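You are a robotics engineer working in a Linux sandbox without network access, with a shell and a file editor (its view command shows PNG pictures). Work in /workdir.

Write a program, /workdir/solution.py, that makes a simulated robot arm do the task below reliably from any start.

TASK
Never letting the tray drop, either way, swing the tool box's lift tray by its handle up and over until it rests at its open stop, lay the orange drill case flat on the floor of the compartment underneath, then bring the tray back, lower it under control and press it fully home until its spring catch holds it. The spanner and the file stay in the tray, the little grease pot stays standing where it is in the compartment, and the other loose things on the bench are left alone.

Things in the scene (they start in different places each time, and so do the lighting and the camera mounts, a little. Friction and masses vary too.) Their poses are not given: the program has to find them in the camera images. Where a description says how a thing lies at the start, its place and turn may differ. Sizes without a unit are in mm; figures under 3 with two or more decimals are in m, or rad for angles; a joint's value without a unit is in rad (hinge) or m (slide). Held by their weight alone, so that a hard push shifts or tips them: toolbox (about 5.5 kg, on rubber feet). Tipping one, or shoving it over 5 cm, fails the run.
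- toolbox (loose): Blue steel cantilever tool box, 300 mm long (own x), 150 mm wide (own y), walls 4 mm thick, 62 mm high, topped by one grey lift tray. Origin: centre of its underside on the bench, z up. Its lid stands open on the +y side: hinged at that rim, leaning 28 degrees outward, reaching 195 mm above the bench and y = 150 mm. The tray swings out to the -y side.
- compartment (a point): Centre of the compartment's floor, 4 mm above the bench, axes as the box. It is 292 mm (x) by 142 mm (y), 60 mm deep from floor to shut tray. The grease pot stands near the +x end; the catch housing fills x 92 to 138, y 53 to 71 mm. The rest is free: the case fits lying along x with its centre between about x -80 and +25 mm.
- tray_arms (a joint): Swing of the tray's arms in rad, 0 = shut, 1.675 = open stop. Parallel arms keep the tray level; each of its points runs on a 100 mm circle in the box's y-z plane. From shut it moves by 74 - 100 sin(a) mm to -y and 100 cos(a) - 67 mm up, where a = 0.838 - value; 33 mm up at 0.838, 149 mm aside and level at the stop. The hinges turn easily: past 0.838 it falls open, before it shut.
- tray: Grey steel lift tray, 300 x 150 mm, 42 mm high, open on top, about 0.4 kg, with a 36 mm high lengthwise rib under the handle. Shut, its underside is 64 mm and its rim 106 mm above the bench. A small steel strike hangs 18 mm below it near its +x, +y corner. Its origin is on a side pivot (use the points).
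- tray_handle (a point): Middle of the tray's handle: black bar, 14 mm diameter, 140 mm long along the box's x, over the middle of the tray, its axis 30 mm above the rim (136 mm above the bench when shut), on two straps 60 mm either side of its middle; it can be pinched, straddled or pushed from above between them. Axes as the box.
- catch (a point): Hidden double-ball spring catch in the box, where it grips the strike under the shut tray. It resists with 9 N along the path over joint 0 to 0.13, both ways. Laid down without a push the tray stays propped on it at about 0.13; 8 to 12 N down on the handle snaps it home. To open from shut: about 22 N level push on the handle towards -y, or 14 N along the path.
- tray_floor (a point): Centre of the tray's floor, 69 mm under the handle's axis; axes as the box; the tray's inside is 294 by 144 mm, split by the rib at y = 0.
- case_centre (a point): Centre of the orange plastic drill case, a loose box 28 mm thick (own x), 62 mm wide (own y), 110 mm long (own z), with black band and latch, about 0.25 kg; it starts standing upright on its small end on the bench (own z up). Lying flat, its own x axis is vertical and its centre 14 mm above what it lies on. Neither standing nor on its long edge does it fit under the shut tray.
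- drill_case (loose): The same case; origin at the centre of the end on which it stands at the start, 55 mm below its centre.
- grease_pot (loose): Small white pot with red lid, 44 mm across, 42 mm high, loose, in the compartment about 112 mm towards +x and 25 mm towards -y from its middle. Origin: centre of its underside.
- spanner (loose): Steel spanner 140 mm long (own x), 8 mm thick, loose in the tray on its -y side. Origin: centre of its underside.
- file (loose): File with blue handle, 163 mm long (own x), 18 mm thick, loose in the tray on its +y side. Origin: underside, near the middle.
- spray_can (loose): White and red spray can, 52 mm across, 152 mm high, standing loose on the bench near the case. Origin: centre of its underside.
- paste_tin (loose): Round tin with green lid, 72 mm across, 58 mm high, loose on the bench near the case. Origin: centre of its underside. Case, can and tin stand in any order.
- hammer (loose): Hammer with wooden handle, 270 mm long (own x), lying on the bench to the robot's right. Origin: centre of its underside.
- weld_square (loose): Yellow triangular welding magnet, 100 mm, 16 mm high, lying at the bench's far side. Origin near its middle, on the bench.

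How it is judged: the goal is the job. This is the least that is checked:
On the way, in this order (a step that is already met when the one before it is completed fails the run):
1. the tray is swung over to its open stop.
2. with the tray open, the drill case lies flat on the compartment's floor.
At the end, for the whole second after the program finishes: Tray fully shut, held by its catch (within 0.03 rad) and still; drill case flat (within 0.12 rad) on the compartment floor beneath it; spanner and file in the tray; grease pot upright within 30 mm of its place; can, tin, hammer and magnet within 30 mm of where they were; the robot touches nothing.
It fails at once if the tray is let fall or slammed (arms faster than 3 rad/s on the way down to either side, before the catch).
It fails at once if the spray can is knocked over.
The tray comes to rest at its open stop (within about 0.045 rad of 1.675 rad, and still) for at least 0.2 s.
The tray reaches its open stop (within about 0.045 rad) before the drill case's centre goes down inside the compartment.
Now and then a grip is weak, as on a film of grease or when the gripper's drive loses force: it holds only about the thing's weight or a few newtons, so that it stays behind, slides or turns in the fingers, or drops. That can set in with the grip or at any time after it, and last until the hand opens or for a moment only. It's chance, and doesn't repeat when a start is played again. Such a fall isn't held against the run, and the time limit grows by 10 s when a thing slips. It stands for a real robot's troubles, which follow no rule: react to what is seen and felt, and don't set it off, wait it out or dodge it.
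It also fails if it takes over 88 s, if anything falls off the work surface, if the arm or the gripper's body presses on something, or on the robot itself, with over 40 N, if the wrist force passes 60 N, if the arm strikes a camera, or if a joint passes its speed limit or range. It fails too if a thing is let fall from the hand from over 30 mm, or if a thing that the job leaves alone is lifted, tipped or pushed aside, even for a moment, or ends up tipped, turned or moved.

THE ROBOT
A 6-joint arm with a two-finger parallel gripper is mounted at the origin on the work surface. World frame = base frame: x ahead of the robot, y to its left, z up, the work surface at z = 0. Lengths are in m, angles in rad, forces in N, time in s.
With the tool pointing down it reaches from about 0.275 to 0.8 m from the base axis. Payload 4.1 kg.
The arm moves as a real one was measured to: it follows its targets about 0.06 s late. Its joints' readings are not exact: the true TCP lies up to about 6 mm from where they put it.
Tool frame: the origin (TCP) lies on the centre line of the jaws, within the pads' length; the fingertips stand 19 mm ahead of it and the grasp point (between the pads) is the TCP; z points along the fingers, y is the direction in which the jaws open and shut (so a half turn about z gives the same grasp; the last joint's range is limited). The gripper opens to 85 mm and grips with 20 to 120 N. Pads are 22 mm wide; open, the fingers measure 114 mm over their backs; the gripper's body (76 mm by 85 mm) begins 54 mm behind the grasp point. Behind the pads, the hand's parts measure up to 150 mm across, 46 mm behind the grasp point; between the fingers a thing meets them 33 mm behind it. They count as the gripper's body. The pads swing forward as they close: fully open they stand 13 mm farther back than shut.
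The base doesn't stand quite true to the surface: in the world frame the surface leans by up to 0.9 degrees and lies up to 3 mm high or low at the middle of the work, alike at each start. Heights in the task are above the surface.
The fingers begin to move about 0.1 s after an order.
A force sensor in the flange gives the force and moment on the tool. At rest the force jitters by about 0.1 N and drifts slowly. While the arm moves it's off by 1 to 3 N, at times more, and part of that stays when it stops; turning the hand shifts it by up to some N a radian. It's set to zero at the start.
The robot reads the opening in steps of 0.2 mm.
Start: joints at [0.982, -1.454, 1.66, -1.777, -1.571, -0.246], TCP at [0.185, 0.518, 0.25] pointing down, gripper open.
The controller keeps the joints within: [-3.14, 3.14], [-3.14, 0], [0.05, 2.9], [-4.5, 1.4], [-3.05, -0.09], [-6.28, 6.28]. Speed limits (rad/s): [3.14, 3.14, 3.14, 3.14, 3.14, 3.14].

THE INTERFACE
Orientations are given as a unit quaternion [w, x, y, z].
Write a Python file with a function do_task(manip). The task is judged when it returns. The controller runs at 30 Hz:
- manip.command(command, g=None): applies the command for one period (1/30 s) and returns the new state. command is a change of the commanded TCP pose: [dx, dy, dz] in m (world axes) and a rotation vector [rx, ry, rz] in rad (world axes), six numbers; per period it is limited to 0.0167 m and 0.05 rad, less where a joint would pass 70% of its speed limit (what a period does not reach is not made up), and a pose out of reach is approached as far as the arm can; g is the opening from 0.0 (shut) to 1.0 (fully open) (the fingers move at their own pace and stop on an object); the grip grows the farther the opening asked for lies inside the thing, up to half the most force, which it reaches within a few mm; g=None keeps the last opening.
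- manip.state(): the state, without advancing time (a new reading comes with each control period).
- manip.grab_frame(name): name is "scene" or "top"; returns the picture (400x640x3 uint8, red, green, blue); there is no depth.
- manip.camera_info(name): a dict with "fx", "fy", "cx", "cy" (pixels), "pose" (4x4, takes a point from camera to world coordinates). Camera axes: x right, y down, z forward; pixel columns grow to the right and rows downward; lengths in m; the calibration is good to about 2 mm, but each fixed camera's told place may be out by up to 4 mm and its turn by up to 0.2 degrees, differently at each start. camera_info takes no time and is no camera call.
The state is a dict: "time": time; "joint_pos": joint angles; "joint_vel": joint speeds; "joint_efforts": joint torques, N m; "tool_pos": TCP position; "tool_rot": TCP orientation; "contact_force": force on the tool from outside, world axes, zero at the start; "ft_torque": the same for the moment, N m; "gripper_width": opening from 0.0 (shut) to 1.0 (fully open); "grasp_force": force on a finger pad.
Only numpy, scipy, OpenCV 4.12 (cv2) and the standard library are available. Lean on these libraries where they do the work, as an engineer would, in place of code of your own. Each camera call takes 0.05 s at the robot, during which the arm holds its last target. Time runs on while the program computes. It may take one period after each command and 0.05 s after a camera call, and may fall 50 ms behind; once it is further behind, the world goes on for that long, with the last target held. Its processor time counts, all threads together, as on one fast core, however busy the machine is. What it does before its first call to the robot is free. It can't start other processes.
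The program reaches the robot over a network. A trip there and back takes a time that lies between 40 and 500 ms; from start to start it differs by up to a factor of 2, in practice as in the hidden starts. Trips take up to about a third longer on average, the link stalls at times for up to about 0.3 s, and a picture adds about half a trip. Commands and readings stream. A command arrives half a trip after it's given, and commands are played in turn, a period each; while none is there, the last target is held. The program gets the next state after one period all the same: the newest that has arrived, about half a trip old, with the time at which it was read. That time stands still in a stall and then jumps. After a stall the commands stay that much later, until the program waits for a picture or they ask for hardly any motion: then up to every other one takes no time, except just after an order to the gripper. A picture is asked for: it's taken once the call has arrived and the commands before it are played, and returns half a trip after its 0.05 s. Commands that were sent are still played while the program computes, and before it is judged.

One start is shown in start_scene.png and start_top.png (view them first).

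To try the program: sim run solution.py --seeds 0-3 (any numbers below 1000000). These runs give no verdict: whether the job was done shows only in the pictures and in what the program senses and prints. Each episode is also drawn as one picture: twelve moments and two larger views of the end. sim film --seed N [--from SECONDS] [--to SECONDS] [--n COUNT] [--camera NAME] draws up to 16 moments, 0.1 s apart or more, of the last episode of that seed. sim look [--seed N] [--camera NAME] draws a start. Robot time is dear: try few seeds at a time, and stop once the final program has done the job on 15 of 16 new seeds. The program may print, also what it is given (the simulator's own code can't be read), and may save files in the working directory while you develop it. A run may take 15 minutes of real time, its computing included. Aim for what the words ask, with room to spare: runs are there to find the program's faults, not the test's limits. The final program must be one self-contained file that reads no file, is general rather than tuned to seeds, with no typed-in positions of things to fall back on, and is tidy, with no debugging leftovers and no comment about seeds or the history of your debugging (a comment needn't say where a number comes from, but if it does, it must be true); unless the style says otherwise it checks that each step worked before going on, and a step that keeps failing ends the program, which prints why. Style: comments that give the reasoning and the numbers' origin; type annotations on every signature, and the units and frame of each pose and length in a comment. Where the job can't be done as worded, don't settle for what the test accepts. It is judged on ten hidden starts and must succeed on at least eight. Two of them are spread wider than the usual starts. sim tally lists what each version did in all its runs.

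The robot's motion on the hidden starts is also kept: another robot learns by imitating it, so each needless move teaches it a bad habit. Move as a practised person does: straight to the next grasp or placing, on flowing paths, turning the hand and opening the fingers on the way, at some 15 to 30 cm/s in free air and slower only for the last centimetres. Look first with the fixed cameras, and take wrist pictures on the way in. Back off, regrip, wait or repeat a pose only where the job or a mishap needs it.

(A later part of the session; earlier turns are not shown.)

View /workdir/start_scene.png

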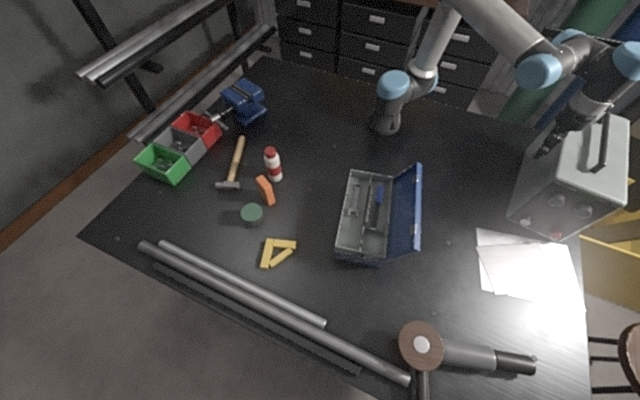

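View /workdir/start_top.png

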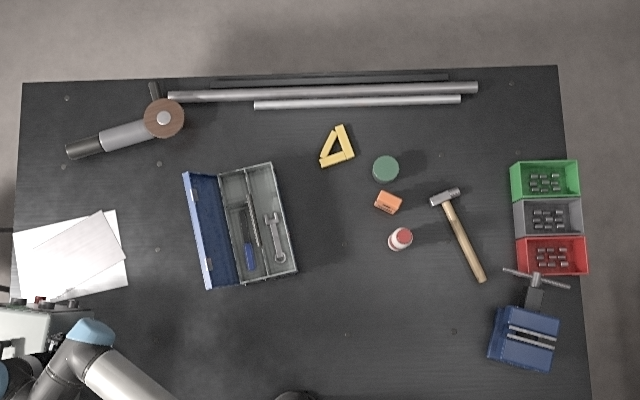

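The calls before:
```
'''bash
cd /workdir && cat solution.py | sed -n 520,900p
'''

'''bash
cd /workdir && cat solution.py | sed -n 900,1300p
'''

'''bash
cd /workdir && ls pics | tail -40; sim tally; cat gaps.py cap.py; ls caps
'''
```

```text
class Bench:
    """What stands in the robot's way."""
    box: Array                                   # pose
    can: Array                                   # centre of its top (m, world)
    tin: Array                                   # likewise
    clutter: Array                               # N x 3 (m, world): where the bench showed something coloured
    swing: float = 0.0                           # rad, where the tray is believed to be

    def gaps(self, points: Array, radii: Array) -> tuple[Array, Array]:
        """Least gap (m) of each of N sets of world spheres to the box and bench, and to the things left alone."""
        in_box = apply(np.linalg.inv(self.box), points)
        solid = [block_distance(in_box, centre, half) for centre, half in BOX_BLOCKS]
        solid += [block_distance(in_box, tray_shift(self.swing) + centre, half) for centre, half in TRAY_BLOCKS]
        solid.append(block_distance(apply(np.linalg.inv(LID_IN_BOX), in_box), (0, 0.007, 0.075), (0.15, 0.01, 0.075)))
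        solid.append(points[..., 2])
        # Away from the box, the wrist also keeps 100 mm up, over things that are not tracked.
        headroom = points[..., 2] - np.where(np.abs(in_box[..., 1]) < 0.25, 0.02, 0.10)
        loose = [post_distance(points, self.can, CAN_RADIUS), post_distance(points, self.tin, TIN_RADIUS),
                 post_distance(in_box, (0.112, -0.025, 0.046), 0.022 + 0.005),      # the pot is "about" there
                 np.where(radii > 0.05, headroom, 1.0)]
        return (np.min(solid, axis=0) - radii).min(axis=1), (np.min(loose, axis=0) - radii).min(axis=1)

    def has_room(self, tools: Array, opening: float, margin: float) -> bool:
        """Whether the robot reaches N tool poses, `margin` (m) from the things left alone and clear of the box."""
        if not within_reach(tools):
            return False
        solid, loose = self.gaps(*robot_spheres(tools, opening))
        return solid.min() > 0.0015 and loose.min() > margin     # the box has been located by touch

    def from_open_tray(self, points: Array) -> Array:
        """Level distance (m) from world points to the ground that the open tray covers; negative within it."""
        return block_distance(apply(np.linalg.inv(self.box), points), tray_shift(OPEN_STOP), (0.15, 0.075, 1))

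    def holds(self, point: Array) -> bool:
        """Whether a world point (m) is within or over the compartment."""
        return bool(np.all(np.abs(apply(np.linalg.inv(self.box), point)[:2]) < (0.146, 0.071)))


# =============================================================================================
# Paths
# =============================================================================================

@dataclass
class Waypoint:
    """A tool pose, the speed (m/s) of the leg that leads to it, and the opening (m) due there."""
    tool: Array
    speed: float
    opening: float


@dataclass
class Path:
    """Tool poses (N x 4 x 4) and openings (m), one for each control period."""
    tools: Array
    openings: Array


def rounded(values: Array, blend: float) -> Array:
    """A sampled motion averaged over `blend` seconds, so that it starts, corners and stops smoothly."""
    half = round(blend / PERIOD / 2)
    window = np.hanning(2 * half + 3)[1:-1]
    padded = np.pad(values, [(half, half)] + [(0, 0)] * (values.ndim - 1), mode="edge")
    return convolve1d(padded, window / window.sum(), axis=0, mode="nearest")


def make_path(start: Array, opening: float, waypoints: Sequence[Waypoint], blend: float = 0.55) -> Path:
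    """One flowing motion from rest at `start`, past the waypoints, to rest at the last of them."""
    knots = np.array([start] + [point.tool for point in waypoints])
    legs = [max(np.linalg.norm(b[:3, 3] - a[:3, 3]) / point.speed, turn_between(a, b) / TURN_RATE, 1e-3)
            for a, b, point in zip(knots, knots[1:], waypoints)]
    times = np.concatenate([[0], np.cumsum(legs)])
    values = np.column_stack([knots[:, :3, 3], [opening] + [point.opening for point in waypoints]])
    slerp = Slerp(times, Rotation.from_matrix(knots[:, :3, :3]))
    count = int(times[-1] / PERIOD) + 2
    for _ in range(2):                           # the second pass slows down a path that rushes a joint
        ticks = np.linspace(0, times[-1], count)
        smooth = rounded(np.column_stack([np.interp(ticks, times, column) for column in values.T]), blend)
        quats = slerp(ticks).as_quat()
        quats[1:] *= np.cumprod(np.sign(np.vecdot(quats[1:], quats[:-1])))[:, None]
        tools = np.tile(np.eye(4), (len(smooth), 1, 1))
        tools[:, :3, :3] = Rotation.from_quat(rounded(quats, blend)).as_matrix()
        tools[:, :3, 3] = smooth[:, :3]
        rate = np.abs(np.diff(np.unwrap(arm_posture(tools)[0], axis=0), axis=0)).max() / PERIOD
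        if rate < JOINT_RATE:
            break
        count = int(count * 1.1 * rate / JOINT_RATE) + 1
    return Path(tools, smooth[:, 3])


def is_clear(path: Path, bench: Bench, margin: float, case: Array, carried: bool) -> bool:
    """Whether the robot and the case get along a path, `margin` (m) from the things left alone.

    `case` is the case's pose: in the tool frame if it is `carried`, else in the world.
    """
    tools = path.tools[np.linspace(0, len(path.tools) - 1, len(path.tools) // 3).astype(int)]
    if not within_reach(tools):
        return False
    # Near its ends the hand works at the box and the case; in between it keeps its distance.
    from_ends = np.linalg.norm(tools[:, None, :3, 3] - path.tools[[0, -1], :3, 3], axis=2).min(axis=1)
    due = np.interp(from_ends, [0.07, 0.12], [0.001, 0.008])
    points, radii = robot_spheres(tools, path.openings[-1])
    solid, loose = bench.gaps(points, radii)
    if carried:
        case_gap, case_loose = bench.gaps(apply(tools @ case, CASE_SURFACE), np.zeros(len(CASE_SURFACE)))
        # A case that has fallen close to something may still be lifted away from it.
        loose = np.minimum(loose, case_loose + max(0, margin + 0.003 - case_loose[0]))
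    else:
        case_gap = (block_distance(apply(np.linalg.inv(case), points), (0, 0, 0), CASE_HALF) - radii).min(axis=1)
        solid[from_ends < 0.03] = np.inf         # the start is where the hand is; the grasp is checked apart
    return bool(loose.min() > margin and np.all(solid > due) and np.all((case_gap > due) | (from_ends < 0.04)))


# =============================================================================================
# Planning the case's transfer
# =============================================================================================

@dataclass
class Grasp:
    """A way to hold the case."""
    tool: Array                                  # pose in the case's frame
    width: float                                 # m between the pads

    @property
    def opening(self) -> float:
        """Opening (m) on the way in: 10 mm a side covers all errors; a pinch, used in tight places, has 7."""
        return self.width + (0.020 if self.width > 0.04 else 0.014)


@dataclass
class Placing:
    """A way to set the grasped case down."""
    cost: float
    case: Array                                  # its resting pose
    tool: Array                                  # the tool's pose at the release


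@dataclass
class Transfer:
    """A checked way to fetch the case and bring it to a resting pose."""
    grasp: Grasp
    approach: Path
    placing: Placing


def case_grasps(jaw_axis: int, set_off: Sequence[float]) -> list[Grasp]:
    """Grasps across the case's width (axis 1) or thickness (axis 0), from every side in 7.5 degree steps.

    The TCP is set off from the case's centre towards the hand by `set_off` (m, along the case's axes).
    """
    jaws, grasps = np.eye(3)[jaw_axis], []
    for angle in np.radians(np.arange(0, 360, 7.5)):
        fingers = Rotation.from_rotvec(angle * jaws).apply((0, 0, 1))
        tool = make_pose(-np.sign(fingers) * (np.abs(fingers) > 0.2) * set_off)
        tool[:3, :3] = np.column_stack([np.cross(jaws, fingers), jaws, fingers])
        grasps.append(Grasp(tool, 2 * CASE_HALF[jaw_axis]))
    return grasps


# 7 mm keeps the fingertips off the floor beside the flat case, and 28 mm keeps the case's end
# from the palm, which is 33 mm behind the TCP.
WIDE_GRASPS = case_grasps(1, (0.007, 0, 0.028))
# Pinches only serve to move an awkwardly placed case. The shallow ones take its edge with
# 12 mm of fingertip, which keeps the linkage above the box's walls.
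PINCHES = case_grasps(0, (0, 0.018, 0.028))
SHALLOW_PINCHES = case_grasps(0, (0, 0.038, 0.028))


def compartment_targets(bench: Bench, rest: Array) -> list[Array]:
    """Poses of the case on the compartment's floor, well within the free range of x -80 to +25 mm."""
    # On the centre line, since the hand's linkage has only about 3 mm a side between the walls.
    return [bench.box @ moved(rest, (x, 0, FLOOR_HEIGHT)) for x in (-0.06, -0.005)]


def free_spots(bench: Bench, case: Array) -> list[Array]:
    """Level poses on bare bench near the case, in easy reach, with x pointing away from the robot."""
    spots = case[:3, 3] * (1, 1, 0) + grid(*[np.arange(-0.3, 0.31, 0.04)] * 2, [0])
    room = np.min([post_distance(spots, bench.can, CAN_RADIUS + 0.04), post_distance(spots, bench.tin, TIN_RADIUS),
                   block_distance(apply(np.linalg.inv(bench.box), spots), (0, -0.04, 0), (0.15, 0.19, 1)),
                   cdist(spots, bench.clutter).min(axis=1) - 0.02], axis=0)      # less a grey hammer head
    usable = (room > 0.065) & (np.abs(np.hypot(spots[:, 0], spots[:, 1]) - 0.52) < 0.12)
    nearest = sorted(spots[usable], key=lambda spot: np.linalg.norm(spot - case[:3, 3]))[:12:2]
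    return [level_pose((x, y, np.arctan2(y, x))) for x, y, _ in nearest]


def carry_path(start: Array, opening: float, grasp: Grasp, placing: Placing, short: float) -> Path:
    """Lift the case, turn it on the way over, and come down until it is `short` (m) above its resting place."""
    def lowest(case: Array) -> float:
        return float(apply(case, CASE_CORNERS)[:, 2].min())

    place = placing.tool
    near = moved(place, (0, 0, short + lowest(placing.case) - lowest(place @ np.linalg.inv(grasp.tool))))
    if np.linalg.norm((place - start)[:2, 3]) < 0.14:        # no tray to cross
        height = max(start[2, 3], 0.16)
    else:
        height = CARRY_HEIGHT
    # The hand starts to straighten as it rises, which also draws the wrist in from a long reach.
    rise = [at_height(start, min(start[2, 3] + 0.04, height)),
            at_height(straightened(start, 0.55 * tilt_of(start)), height)] if start[2, 3] < height else []
    waypoints = [Waypoint(pose, FAST, opening) for pose in (*rise, at_height(place, height))]
    waypoints += [Waypoint(moved(near, (0, 0, 0.025)), 0.2, opening), Waypoint(near, SLOW, opening)]
    return make_path(start, opening, waypoints, blend=0.6)


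def approach_paths(start: Array, opening: float, pick: Array, grasp: Grasp) -> Iterator[Path]:
    """Ways to a grasp, the most direct first: up out of the box, across, and in along the fingers."""
    before, near = pick @ make_pose((0, 0, -0.08)), pick @ make_pose((0, 0, -0.025))
    routes = [(TRAVEL_HEIGHT - 0.015, [before])]
    for height in (TRAVEL_HEIGHT, CARRY_HEIGHT):
        routes += [(height, [raised(before, height), before]), (height, [raised(near, height)])]
    for height, poses in routes:
        across = [Waypoint(pose, FAST, grasp.opening) for pose in (*poses, near)]
        yield make_path(start, opening, [Waypoint(raised(start, height), FAST, opening), *across,
                                         Waypoint(pick, SLOW, grasp.opening)])


def placings(grasp: Grasp, start: Array, targets: Sequence[Array]) -> list[Placing]:
    """The ways to bring the grasped case from tool pose `start` to one of the targets, cheapest first."""
    options = []
    for target, symmetry in itertools.product(targets, CASE_SYMMETRIES):
        place = target @ symmetry @ grasp.tool
        # Leaning further would bring the hand's body down on the pot. A case that is to lie flat
        # may make up the rest: its free end lands first and it pivots between the pads.
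        shortfall = max(tilt_of(place) - np.radians(53), 0)
        if shortfall < (0.3 if abs(target[2, 0]) > 0.9 else 0.01):
            place = straightened(place, shortfall)
            # Little turning, little lean, and the hand leaning over the middle of the targets' range.
            middle = np.mean([pose[:2, 3] for pose in targets], axis=0)
            off_middle = np.linalg.norm(apply(place, (0, 0, -0.1))[:2] - middle)
            cost = 0.5 * turn_between(start, place) + tilt_of(place) ** 2 + 6 * shortfall + off_middle
            options.append(Placing(cost, target @ symmetry, place))
    return sorted(options, key=lambda option: option.cost)


def plan_transfer(bench: Bench, start: Array, opening: float, case: Array, grasps: Sequence[Grasp],
                  targets: Sequence[Array], margin: float) -> Optional[Transfer]:
    """The cheapest grasp, approach and target that keep `margin` (m) from the things left alone."""
    options = []
    for grasp in grasps:
        pick = case @ grasp.tool
        way_in = np.array([pick @ make_pose((0, 0, ahead)) for ahead in (0.003, -0.008, -0.019, -0.03)])
        if tilt_of(pick) < np.radians(62) and bench.has_room(way_in, grasp.opening, margin):
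            if needs_flip(pick, start):
                grasp, pick = Grasp(grasp.tool @ HALF_TURN, grasp.width), pick @ HALF_TURN
            # Little turning and little lean; reaching round to the case's far side is the longer way.
            from_behind = pick[:2, 2] @ pick[:2, 3] < 0
            cost = 0.5 * turn_between(start, pick) + tilt_of(pick) ** 2 + 0.15 * from_behind
            options += [(cost + placing.cost, grasp, placing) for placing in placings(grasp, pick, targets)]
    for _, grasp, placing in sorted(options, key=lambda option: option[0]):
        pick = case @ grasp.tool
        if not bench.has_room(placing.tool[None], grasp.width + RELEASE_GAP, margin):
            continue
        carry = carry_path(pick, grasp.width, grasp, placing, HEIGHT_DOUBT)
        if not is_clear(carry, bench, margin, np.linalg.inv(grasp.tool), carried=True):
            continue
        for approach in approach_paths(start, opening, pick, grasp):
            if is_clear(approach, bench, margin, case, carried=False):
                return Transfer(grasp, approach, placing)
    return None


def plan_stowing(bench: Bench, start: Array, opening: float, case: Array) -> Optional[Transfer]:
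    """A transfer that lays the case flat in the compartment, with ample margins (m) if possible."""
    for margin in (0.018, 0.011):
        targets = compartment_targets(bench, FLAT)
        if transfer := plan_transfer(bench, start, opening, case, WIDE_GRASPS, targets, margin):
            return transfer
    return None


def plan_regrasp(bench: Bench, start: Array, opening: float, case: Array) -> Transfer:
    """A transfer that puts the case on a free spot, from which it can be grasped better."""
    spots = free_spots(bench, case)
    # A case on its long edge that can only be pinched from straight above must first get out as it lies.
    ways = [(WIDE_GRASPS + PINCHES, STANDING), (PINCHES, ON_EDGE), (SHALLOW_PINCHES, ON_EDGE)]
    for (grasps, rest), margin in itertools.product(ways, (0.011, 0.005)):
        if transfer := plan_transfer(bench, start, opening, case, grasps, [spot @ rest for spot in spots], margin):
            return transfer
    raise TaskError("there is no room to grasp the drill case where it is")


# =============================================================================================
# The robot
# =============================================================================================

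class Robot:
    """Keeps the commanded pose, since commands are changes of it and readings arrive late."""

    def __init__(self, manip: Any) -> None:
        self.manip = manip
        self.state = manip.state()
        self.target = self.tool                  # commanded pose
        self.opening = FULL_OPENING              # m, commanded
        self.tare = self.state["contact_force"].copy()       # N, world axes: the sensor's present offset

    @property
    def tool(self) -> Array:
        """The latest measured tool pose."""
        rotation = Rotation.from_quat(self.state["tool_rot"], scalar_first=True)
        return make_pose(self.state["tool_pos"], rotation.as_rotvec())

    @property
    def force(self) -> Array:
        """Force on the tool (N, world axes) since it last was free."""
        return self.state["contact_force"] - self.tare

    @property
    def width(self) -> float:
        """Measured opening (m)."""
        return self.state["gripper_width"] * FULL_OPENING

    @property
    def lead(self) -> float:
        """How far (m) the commanded position is from the measured one."""
        return float(np.linalg.norm(self.target[:3, 3] - self.state["tool_pos"]))

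    def step(self, tool: Optional[Array] = None, opening: Optional[float] = None) -> None:
        """Command a tool pose and an opening (m) for one period; None keeps the last."""
        tool = self.target if tool is None else tool
        turn = Rotation.from_matrix(tool[:3, :3] @ self.target[:3, :3].T).as_rotvec()
        order = None
        if opening is not None and abs(opening - self.opening) > 1e-6:
            self.opening, order = opening, float(np.clip(opening / FULL_OPENING, 0, 1))
        self.state = self.manip.command(np.concatenate([tool[:3, 3] - self.target[:3, 3], turn]), order)
        self.target = tool

    def wait(self, done: Callable[[], bool], timeout: float) -> bool:
        """Hold still until `done`, for at most `timeout` (s); returns whether it came true."""
        for _ in range(round(timeout / PERIOD)):
            if done():
                return True
            self.step()
        return done()

    def follow(self, path: Path, alarm: Callable[[], bool] = lambda: False) -> bool:
        """Run a path through the air; stops and returns False on a bump or when `alarm` says so."""
        last = len(path.tools) - 1
        for index in range(1, last + 1):
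            self.step(path.tools[index], path.openings[index])
            if np.linalg.norm(self.force) > BUMP_FORCE:
                self.relax()
                return False
            if alarm():
                # Brake along the path: a jerk could shake a weakly held case loose.
                for ahead in np.cumsum([0.8, 0.6, 0.4, 0.2]):
                    passed = min(index + int(ahead), last)
                    self.step(between(path.tools[passed], path.tools[min(passed + 1, last)], ahead % 1))
                return False
            # The offset changes as the hand turns. Following it within half a second leaves bumps visible.
            self.tare += 0.07 * self.force
        return True

    def move(self, waypoints: Sequence[Waypoint], blend: float = 0.55) -> bool:
        """Flow past the waypoints; False if the hand bumped into something."""
        return self.follow(make_path(self.target, self.opening, waypoints, blend))

    def relax(self) -> None:
        """Take the commanded position back to the measured one, which ends a push."""
        gap = self.state["tool_pos"] - self.target[:3, 3]
        count = 1 + int(np.linalg.norm(gap) / 0.008)
        for _ in range(count):
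            self.step(moved(self.target, gap / count))

    def grip(self, width: float) -> bool:
        """Close on a thing of known width (m), a second time if the grip feels weak; whether it is firm."""
        for attempt in range(2):
            if attempt:
                self.release(width + 0.016)
            self.step(opening=width - SQUEEZE)
            if self.wait(lambda: self.state["grasp_force"] > FIRM_GRIP and abs(self.width - width) < 0.005, 1.0):
                return True
        return False

    def release(self, opening: float) -> None:
        """Open the fingers to `opening` (m) and wait until they have let go."""
        self.step(opening=opening)
        self.wait(lambda: self.state["grasp_force"] < 1 and self.width > opening - 0.003, 1.2)
        self.tare = self.state["contact_force"].copy()

    def touch_down(self, lowest: float, push: float) -> None:
        """Lower the hand gently until it presses with `push` (N), or has reached world z `lowest` (m).
```

```text

        The order leads the reading by 2 mm at most. Downwards the arm measured 14 to 17 N/mm, so
        the force stays within about 35 N however late the readings are.
        """
        for _ in range(round(12 / PERIOD)):
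            if self.force[2] > push or self.state["tool_pos"][2] < lowest:
                break
            lead = self.state["tool_pos"][2] - self.target[2, 3]
            self.step(moved(self.target, (0, 0, -np.clip(0.002 - lead, 0, 0.015 * PERIOD))))
        self.relax()


# =============================================================================================
# The job
# =============================================================================================

class Job:
    """The steps of the task and what is known about the scene."""

    def __init__(self, manip: Any) -> None:
        self.manip = manip
        self.robot = Robot(manip)
        self.home = self.robot.target            # the start pose, out of both cameras' way
        self.corrections = {"top": np.eye(4), "scene": np.eye(4)}    # of the cameras' poses, in the world frame
        self.bench, self.case = self.survey()
        self.handle_offset = np.zeros(3)         # m, box frame: the felt handle from its nominal circle

    def run(self) -> None:
        """Open the tray, put the case in, shut the tray."""
        self.make_room()
        self.go_to_handle()
        self.swing_tray(OPEN_STOP)
        self.stow_case()
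        self.swing_tray(0.0)

    # ---- Looking ----

    def look(self) -> list[View]:
        """Fresh views from the top and the scene camera."""
        return [View(self.manip.grab_frame(name), self.manip.camera_info(name), correction)
                for name, correction in self.corrections.items()]

    def survey(self) -> tuple[Bench, Array]:
        """Find the box, can and tin, and the standing case's pose."""
        for _ in range(ATTEMPTS):
            views = self.look()
            places = find_box(*views)
            if places is None:
                missing = "tool box"
                continue
            # The cameras' errors are independent: move both so that they see the box at the mean place.
            mean = np.mean(places, axis=0)
            for name, view, place in zip(self.corrections, views, places):
                shift = (mean - place) * (1, 1, 0)
                self.corrections[name], view.pose = moved(self.corrections[name], shift), moved(view.pose, shift)
            can = find_lid(views, (-8, 4), 85, 0.017, CAN_HEIGHT)       # its cap shows about 34 mm across
            tin = find_lid(views, (50, 88), 33, TIN_RADIUS, TIN_HEIGHT)
            quality, case = find_resting_case(views, [STANDING])
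            if can is not None and tin is not None and quality > 0.4:
                coloured = np.argwhere(views[0].coloured((0, 179), 70)[::4, ::4])[:, ::-1] * 4.0
                return Bench(level_pose(mean), can, tin, views[0].on_plane(coloured, 0.0)), case
            missing = "spray can" if can is None else "paste tin" if tin is None else "drill case"
        raise TaskError(f"the {missing} cannot be found in the pictures")

    def correct_scene(self, error: float) -> None:
        """Move all that the cameras place so that the handle lies where it was felt, `error` (m) along the box's y.

        The felt errors ran about 3.5 mm to the same side and scattered by about 2 mm, which is how a
        turn of 0.007 rad about the base and the cameras' own errors look. The error is shared
        between a turn and a shift in the ratio of those variances.
        """
        across = self.bench.box[:3, 1]
        lever = np.cross((0, 0, 1), self.handle_pose(self.bench.swing)[:3, 3]) @ across
        turn = error * lever / (lever ** 2 + (0.002 / 0.007) ** 2)
        motion = make_pose((error - turn * lever) * across, (0, 0, turn))
        self.corrections = {name: motion @ pose for name, pose in self.corrections.items()}
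        bench = self.bench
        bench.can, bench.tin, bench.clutter = (apply(motion, part) for part in (bench.can, bench.tin, bench.clutter))
        bench.box, self.case = motion @ bench.box, motion @ self.case

    def locate_case(self) -> None:
        """Find the case anew after a mishap, moving the arm out of the way if it blocks the view."""
        robot = self.robot
        for attempt in range(2):
            quality, case = find_fallen_case(self.look())
            if quality > (0.35 if attempt else 0.7):
                self.case = case
                return
            if attempt == 0:
                aside = self.home @ HALF_TURN if needs_flip(self.home, robot.target) else self.home
                route = (raised(robot.target, CARRY_HEIGHT), aside)
                robot.move([Waypoint(pose, FAST, robot.opening) for pose in route])
        raise TaskError("the drill case cannot be found again")

    def case_is_stowed(self) -> bool:
        """Whether the case's pose is flat on the compartment's floor."""
        return (self.bench.holds(self.case[:3, 3]) and abs(self.case[2, 0]) > np.cos(0.12)
                and self.case[2, 3] < FLOOR_HEIGHT + CASE_HALF[0] + 0.012)

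    # ---- The tray ----

    def handle_pose(self, swing: float) -> Array:
        """Tool pose that pinches the handle from above, jaws across the bar, at a swing (rad)."""
        tool = self.bench.box @ make_pose(handle_point(swing) + self.handle_offset, (np.pi, 0, 0))
        return tool @ HALF_TURN if needs_flip(tool, self.robot.target) else tool

    def go_to_handle(self) -> None:
        """Travel over everything and come down astride the handle."""
        robot, handle = self.robot, self.handle_pose(self.bench.swing)
        behind_lid = apply(np.linalg.inv(self.bench.box), robot.target[:3, 3])[1] > 0.05
        height = CARRY_HEIGHT if behind_lid else TRAVEL_HEIGHT           # the lid is 195 mm high
        for _ in range(2):
            if robot.move([Waypoint(raised(robot.target, height), FAST, robot.opening),
                           Waypoint(at_height(handle, height - 0.01), FAST, STRADDLE),
                           Waypoint(moved(handle, (0, 0, 0.025)), FAST, STRADDLE),
                           Waypoint(handle, SLOW, HANDLE_WIDTH + 0.018)]):
                return
        raise TaskError("the hand keeps bumping into something on its way to the tray's handle")

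    def centre_on_handle(self) -> None:
        """Centre the hand on the handle, which may lie 9 mm to either side, so that a pinch will not shove it.

        The fingers close slowly until one touches; their opening then tells where the bar is.
        """
        robot, across = self.robot, self.bench.box[:3, 1]
        robot.wait(lambda: robot.lead < 0.006, 0.8)
        for _ in range(round(3 / PERIOD)):
            if robot.state["grasp_force"] > 1.2 or robot.width < HANDLE_WIDTH + 0.001:
                break
            if robot.state["grasp_force"] < 0.1:
                robot.tare += 0.3 * robot.force
            # One finger's push grows by 3 N per mm of closing, so the order leads the reading by 6 mm at most.
            robot.step(opening=min(robot.opening, max(robot.opening - 0.028 * PERIOD, robot.width - 0.006)))
        push = robot.force @ across
        error = ((robot.state["tool_pos"] - robot.target[:3, 3]) @ across + push / GRIP_STIFFNESS
                 + np.sign(push) * max(robot.width - HANDLE_WIDTH, 0) / 2)
        self.correct_scene(error)
        robot.move([Waypoint(self.handle_pose(self.bench.swing), SLOW, min(robot.opening, HANDLE_WIDTH))], blend=0.13)

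    def lead_tray(self, swing: float) -> tuple[float, float]:
        """Command one period of the tray's swing (rad), yielding to forces across its path.

        Returns the measured swing (rad) and the force (N) on the hand along the opening direction.
        """
        robot, box = self.robot, self.bench.box
        robot.step(self.handle_pose(swing))
        self.bench.swing = swing
        pivot = handle_point(OPEN_STOP / 2) - (0, 0, TRAY_ARM) + self.handle_offset
        spoke = apply(np.linalg.inv(box), robot.state["tool_pos"]) - pivot
        lean = np.arctan2(spoke[1], spoke[2])
        tangent = np.array([0, -np.cos(lean), np.sin(lean)])
        force = robot.force @ box[:3, :3]
        # The box's arms carry all loads across the path, so any force there is misalignment. Only
        # 4 % of it is corrected each period, because the readings may be 10 periods old.
        strain = force - (force @ tangent) * tangent
        self.handle_offset = np.clip(self.handle_offset + 0.04 * strain / STIFFNESS, -0.005, 0.005)
        return OPEN_STOP / 2 - lean, float(force @ tangent)

    def sweep_tray(self, goal: float, watchful: bool) -> bool:
        """Lead the tray to a swing (rad); if `watchful`, stop and return False when it jams or gets away."""
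        robot = self.robot
        swings = [self.bench.swing]
        while swings[-1] != goal:
            # 1.2 rad/s is 12 cm/s and far below the 3 rad/s of a slam; slower in the catch and at the stop.
            rate = np.interp(swings[-1], [0.14, 0.3, OPEN_STOP - 0.15, OPEN_STOP], [0.4, 1.2, 1.2, 0.4])
            remaining = goal - swings[-1]
            swings.append(goal if abs(remaining) < rate * PERIOD else swings[-1] + np.sign(remaining) * rate * PERIOD)
        for swing in rounded(np.array(swings), 0.3):
            self.lead_tray(swing)
            if watchful and (np.linalg.norm(robot.force) > JAM_FORCE or abs(robot.width - HANDLE_WIDTH) > 0.007):
                return False
        return True

    def seat_tray(self, stop: float) -> bool:
        """Press the tray against a stop (rad); whether it met the stop where it should be."""
        robot = self.robot
        # Shut, the push must exceed the 12 N that snap the catch. Open, it is enough that the stop
        # has taken over the tray's weight, and a hard push on the overhang would rock the box.
        # The push measured about 11 N per 0.01 rad that the order leads the reading, so bounding
        # that lead bounds the push however late it is felt.
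        direction, due, max_lead = (1, 1.0, 0.006) if stop > 0 else (-1, 13.0, 0.018)
        advance = 0.0
        for _ in range(round(3 / PERIOD)):
            measured, force = self.lead_tray(self.bench.swing + direction * advance)
            overrun = direction * (measured - stop)
            if -direction * force > due and overrun > -0.025:
                return abs(robot.width - HANDLE_WIDTH) < 0.005
            if overrun > 0.07:
                break
            advance = np.clip(max_lead - direction * (self.bench.swing - measured), 0, 0.12 * PERIOD)
        return False

    def swing_tray(self, stop: float) -> None:
        """With the hand astride the handle, bring the tray to a stop (rad) and let go of it."""
        robot = self.robot
        for attempt in range(ATTEMPTS):
            if stop > 0 or attempt > 0:          # otherwise the bar is just where the hand let go of it
                self.centre_on_handle()
            seated = False
            if robot.grip(HANDLE_WIDTH):
                if self.sweep_tray(stop, watchful=True):
                    seated = self.seat_tray(stop)
                else:
                    # The bar is still between the fingers, so the tray is let down before they open:
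                    # back where it came from if it has jammed, else on the side to which it leans.
                    leaning_to = 0.0 if self.bench.swing < OPEN_STOP / 2 else OPEN_STOP
                    jammed = np.linalg.norm(robot.force) > JAM_FORCE
                    self.sweep_tray(OPEN_STOP - stop if jammed else leaning_to, watchful=False)
            robot.relax()
            self.bench.swing = float(np.clip(self.bench.swing, 0, OPEN_STOP))
            robot.release(STRADDLE)
            if seated and stop > 0:
                return
            clear = Waypoint(at_height(robot.target, TRAVEL_HEIGHT + 0.02), FAST, robot.opening)
            robot.move([clear], blend=0.4)
            self.bench.swing = find_swing(self.look(), self.bench.box)
            if abs(self.bench.swing - stop) < (0.05 if seated else 0.02):
                return
            print(f"The tray is at {self.bench.swing:.2f} rad, not at {stop:.2f}; gripping its handle again.")
            self.go_to_handle()
        raise TaskError("the tray could not be brought to its " + ("open stop" if stop > 0 else "catch"))

    # ---- The case ----

    def make_room(self) -> None:
        """Before the tray is opened, move the case aside if the tray would hit it or bar the way to it."""
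        robot = self.robot
        if self.bench.from_open_tray(self.bench.can) < CAN_RADIUS:       # the tin is lower than the tray
            raise TaskError("the spray can, which must be left alone, stands where the tray has to swing")
        opened = replace(self.bench, swing=OPEN_STOP)
        for _ in range(ATTEMPTS):
            surface = apply(self.case, CASE_SURFACE)
            if (self.bench.from_open_tray(surface).min() > 0.01
                    and plan_stowing(opened, self.handle_pose(OPEN_STOP), STRADDLE, self.case)):
                return
            transfer = plan_regrasp(self.bench, robot.target, robot.opening, self.case)
            if not self.move_case(transfer):
                self.locate_case()
        raise TaskError("the drill case could not be moved out of the tray's way")

    def stow_case(self) -> None:
        """Bring the case flat into the compartment; ends with the hand astride the open tray's handle."""
        robot = self.robot
        for _ in range(ATTEMPTS + 2):            # a case that fell on its edge may need two regrasps
            situation = (self.bench, robot.target, robot.opening, self.case)
            if self.move_case(plan_stowing(*situation) or plan_regrasp(*situation)):
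                if not self.case_is_stowed():
                    continue                     # it was only put down for a better grasp
                # The way to the handle uncovers the compartment, and the pictures are taken while
                # the fingers close, so the check needs no move and no pause of its own.
                self.go_to_handle()
                robot.step(opening=HANDLE_WIDTH - SQUEEZE)
                quality, _ = refine_case(self.look(), self.case, np.eye(3), RESTING_FREEDOM)
                if quality > 0.4:                # the arm hides part of it from above
                    return
                robot.release(STRADDLE)
            self.locate_case()
            if self.case_is_stowed():
                if np.linalg.norm((robot.target - self.handle_pose(self.bench.swing))[:3, 3]) > 0.005:
                    self.go_to_handle()
                return
            print("The drill case is not yet flat in the compartment; grasping it again.")
        raise TaskError("the drill case could not be laid flat in the compartment")

    def move_case(self, transfer: Transfer) -> bool:
        """Carry out a transfer; after a mishap, lift the hand clear and return False."""
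        robot = self.robot
        if self.pick_case(transfer) and self.place_case(transfer):
            return True
        robot.move([Waypoint(raised(robot.target, CARRY_HEIGHT), FAST, robot.opening)])
        return False

    def pick_case(self, transfer: Transfer) -> bool:
        """Go to the case and grip it; False, with the fingers open, if that fails."""
        robot = self.robot
        if robot.follow(transfer.approach):
            robot.wait(lambda: robot.lead < 0.006, 0.8)      # the order to close arrives after the last 6 mm
            if robot.grip(transfer.grasp.width):
                return True
        print("The drill case could not be gripped.")
        robot.release(transfer.grasp.opening)
        return False

    def place_case(self, transfer: Transfer) -> bool:
        """Carry the gripped case to its target and set it down; False if it did not get there."""
        robot, grasp, placing = self.robot, transfer.grasp, transfer.placing
        pick, short = robot.target, HEIGHT_DOUBT
        for attempt in range(ATTEMPTS):
            arrived = self.carry_case(grasp, placing, short)
            if not arrived and self.holds_case(grasp):
                if attempt == 0 and np.linalg.norm((robot.target - pick)[:3, 3]) < 0.09:
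                    print("The grip weakened as the drill case was lifted; putting it back.")
                    robot.touch_down(pick[2, 3], 5.0)
                    robot.release(grasp.opening)
                    return False
                grasp = self.inspect_hold(grasp, placing.tool)
            if not self.holds_case(grasp):
                print("The drill case has slipped out of the fingers.")
                return False
            if arrived:
                push = 5.0                       # N, more than the sensor's error
                if attempt > 0 or turn_between(placing.tool, placing.case @ grasp.tool) > 0.03:
                    # A case that lands tilted needs an eased grip, and a little more push, to pivot level.
                    robot.step(opening=grasp.width - 0.001)
                    robot.wait(lambda: robot.state["grasp_force"] < FIRM_GRIP, 0.5)
                    push = 10.0
                robot.touch_down(placing.tool[2, 3] - 0.02, push)
                robot.release(grasp.width + RELEASE_GAP)
                self.case = placing.case
                return True
            placing, short = self.placing_after_slip(grasp, placing.case), 2 * HEIGHT_DOUBT
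        raise TaskError("the drill case keeps slipping in the fingers")

    def holds_case(self, grasp: Grasp) -> bool:
        """Whether the case is still between the pads; without it they close further."""
        return self.robot.width > grasp.width - 0.005

    def carry_case(self, grasp: Grasp, placing: Placing, short: float) -> bool:
        """Carry the case to `short` (m) above its place; False if it is lost or may have moved in the hand."""
        robot = self.robot
        start = robot.target[:3, 3]
        strongest, weakened = 0.0, False

        def alarm() -> bool:
            nonlocal strongest, weakened
            # A sound grip's force stays within a few percent all the way.
            strongest = max(strongest, robot.state["grasp_force"])
            weakened = weakened or (strongest > FIRM_GRIP and robot.state["grasp_force"] < 0.85 * strongest)
            to_go = (robot.target - placing.tool)[:3, 3]
            just_lifted = np.linalg.norm(robot.target[:3, 3] - start) < 0.05
            # Halfway over is the worst place to stop. The last 30 mm leave the case no room to swing down.
            descending = np.linalg.norm(to_go[:2]) < 0.02 and 0.03 < to_go[2] < 0.19
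            return not self.holds_case(grasp) or weakened and (just_lifted or descending)

        return robot.follow(carry_path(robot.target, robot.opening, grasp, placing, short), alarm)

    def inspect_hold(self, grasp: Grasp, place: Array) -> Grasp:
        """Show the case to the cameras above the tool pose `place`, and measure how it sits in the hand."""
        robot = self.robot
        # With the hand leaning towards the robot, neither the forearm nor the wrist hides the case.
        upright = at_height(straightened(place, tilt_of(place)), 0.19)
        shown = max((upright @ make_pose(rotvec=(0, lean, 0)) for lean in (-0.6, 0.6)),
                    key=lambda tool: tool[:2, 2] @ tool[:2, 3])
        height = 0.15 if np.linalg.norm((shown - robot.target)[:2, 3]) < 0.03 else CARRY_HEIGHT
        route = (raised(robot.target, height), raised(shown, height), shown)
        robot.move([Waypoint(pose, 0.2, robot.opening) for pose in route])
        expected = robot.target @ np.linalg.inv(grasp.tool)
        seen = find_held_case(self.look(), robot.target, expected)
        if seen is None:
            return grasp
        print(f"The drill case has turned by {turn_between(seen, expected):.2f} rad in the fingers.")
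        tool = np.linalg.inv(seen) @ robot.target
        tool[:3, 3] -= (tool[:3, 3] @ tool[:3, 1]) * tool[:3, 1]     # the pads keep it centred between them
        return Grasp(tool, grasp.width)

    def placing_after_slip(self, grasp: Grasp, target: Array) -> Placing:
        """How to set the case down as it is now held: as planned if possible, else on its end to regrasp."""
        robot = self.robot
        choices = [[target]]
        if self.bench.holds(target[:3, 3]):
            # In a grip that is still weak the case hangs upright however the hand turns.
            rests = (FLAT, STANDING) if robot.state["grasp_force"] > FIRM_GRIP else (STANDING, FLAT)
            choices = [compartment_targets(self.bench, rest) for rest in rests]
        for targets in choices:
            for placing in placings(grasp, robot.target, targets):
                if self.bench.has_room(placing.tool[None], grasp.width + RELEASE_GAP, 0.005):
                    return placing
        raise TaskError("the drill case has slipped into a hold from which it cannot be set down")


def do_task(manip: Any) -> None:
    """Entry point: do the job, or say why it had to be given up."""
    try:
        Job(manip).run()
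        print("Done: the drill case lies flat under the shut tray.")
    except TaskError as error:
        print(f"Gave up: {error}.")
```

```text
film_12_1.png
film_16_2.png
film_16_3.png
film_16_4.png
film_16_5.png
film_18_6.png
film_18_7.png
film_20_8.png
film_20_9.png
film_21_10.png
film_46_11.png
film_47_12.png
film_55_200.png
film_55_201.png
film_55_202.png
film_55_203.png
film_55_204.png
film_55_205.png
film_55_206.png
film_55_207.png
film_65_203.png
film_66_311.png
film_67_367.png
film_75_500.png
film_75_501.png
film_75_503.png
film_75_504.png
film_75_505.png
film_75_506.png
film_75_507.png
film_8_0.png
film_8_1.png
film_8_2.png
film_8_3.png
film_8_4.png
film_8_5.png
film_8_6.png
film_8_7.png
look_1.png
part_0_4.png
versions 1-1: 8 runs
version 2, exp.py: 2 runs, on seeds 0-1; peak wrist force 16 N, highest fall 0 mm, largest shift of a thing to be left alone 0 mm
version 3, test.py: 2 runs, on seeds 0-1; peak wrist force 38 N, highest fall 0 mm, largest shift of a thing to be left alone 0 mm
version 4, test.py: 4 runs, on seeds 2-5; peak wrist force 39 N, highest fall 0 mm, largest shift of a thing to be left alone 0 mm
version 5, test.py: 2 runs, on seeds 6-7; peak wrist force 51 N, highest fall 82 mm, largest shift of a thing to be left alone 2 mm
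version 6, test.py: 2 runs, on seeds 8-9; peak wrist force 21 N, highest fall 134 mm, largest shift of a thing to be left alone 0 mm
version 7, test.py: 1 runs, on seeds 10; peak wrist force 24 N, highest fall 0 mm, largest shift of a thing to be left alone 0 mm
version 8, cap.py: 33 runs, on seeds 100-123,203,323,325,355,367,377-378,382,406; peak wrist force 0 N, highest fall 0 mm, largest shift of a thing to be left alone 0 mm
version 9, test.py: 1 runs, on seeds 11; peak wrist force 26 N, highest fall 0 mm, largest shift of a thing to be left alone 0 mm
version 10, test.py: 1 runs, on seeds 12; peak wrist force 29 N, highest fall 0 mm, largest shift of a thing to be left alone 0 mm
version 11, solution.py: 8 runs, on seeds 200-207; peak wrist force 28 N, highest fall 0 mm, largest shift of a thing to be left alone 0 mm
version 12, test.py: 3 runs, on seeds 203,311,367; peak wrist force 30 N, highest fall 0 mm, largest shift of a thing to be left alone 0 mm
version 13, solution.py as it stands: 8 runs, on seeds 500-507; peak wrist force 27 N, highest fall 0 mm, largest shift of a thing to be left alone 0 mm
from off import *
def gaps(box,case,can):
    I=np.linalg.inv(box);T=((0,-.149,0),(.15,.075,1))
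    return S.block_distance(S.apply(I@case,S.CASE_SURFACE),*T).min(),S.block_distance(S.apply(I,can),*T)-.026
if __name__=='__main__':
  R=[]
  for f in sorted(glob.glob('caps/*.pkl')):
    j=S.Job(M(pickle.load(open(f,'rb'))));R.append(gaps(j.bench.box,j.case,j.bench.can))
  print(np.sort(R,0).T)
import numpy as np, cv2, pickle, time, os
def do_task(manip):
    d={}
    for n in ("scene","top"):
        d[n]=manip.grab_frame(n); d[n+"_i"]=manip.camera_info(n)
    os.makedirs("/workdir/caps",exist_ok=True)
    pickle.dump(d,open(f"/workdir/caps/{time.time():.3f}.pkl","wb"))
1799217019.146.pkl
1799217019.645.pkl
1799217019.962.pkl
1799217020.039.pkl
1799217024.771.pkl
1799217024.909.pkl
1799217025.672.pkl
1799217026.056.pkl
1799219213.925.pkl
1799219213.964.pkl
1799219213.985.pkl
1799219214.581.pkl
1799219219.164.pkl
1799219219.269.pkl
1799219219.540.pkl
1799219220.063.pkl
1799219224.150.pkl
1799219224.708.pkl
1799219225.114.pkl
1799219225.698.pkl
1799219229.226.pkl
1799219229.974.pkl
1799219230.371.pkl
1799219231.881.pkl
1799219234.194.pkl
1799219235.137.pkl
1799219235.899.pkl
1799219237.548.pkl
1799219240.359.pkl
1799219240.874.pkl
1799219241.920.pkl
1799219243.072.pkl
1799219801.888.pkl
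1799220323.901.pkl
1799220329.707.pkl
1799220335.607.pkl
1799220341.269.pkl
1799220346.884.pkl
1799220352.700.pkl
1799220358.837.pkl
1799220364.514.pkl
```

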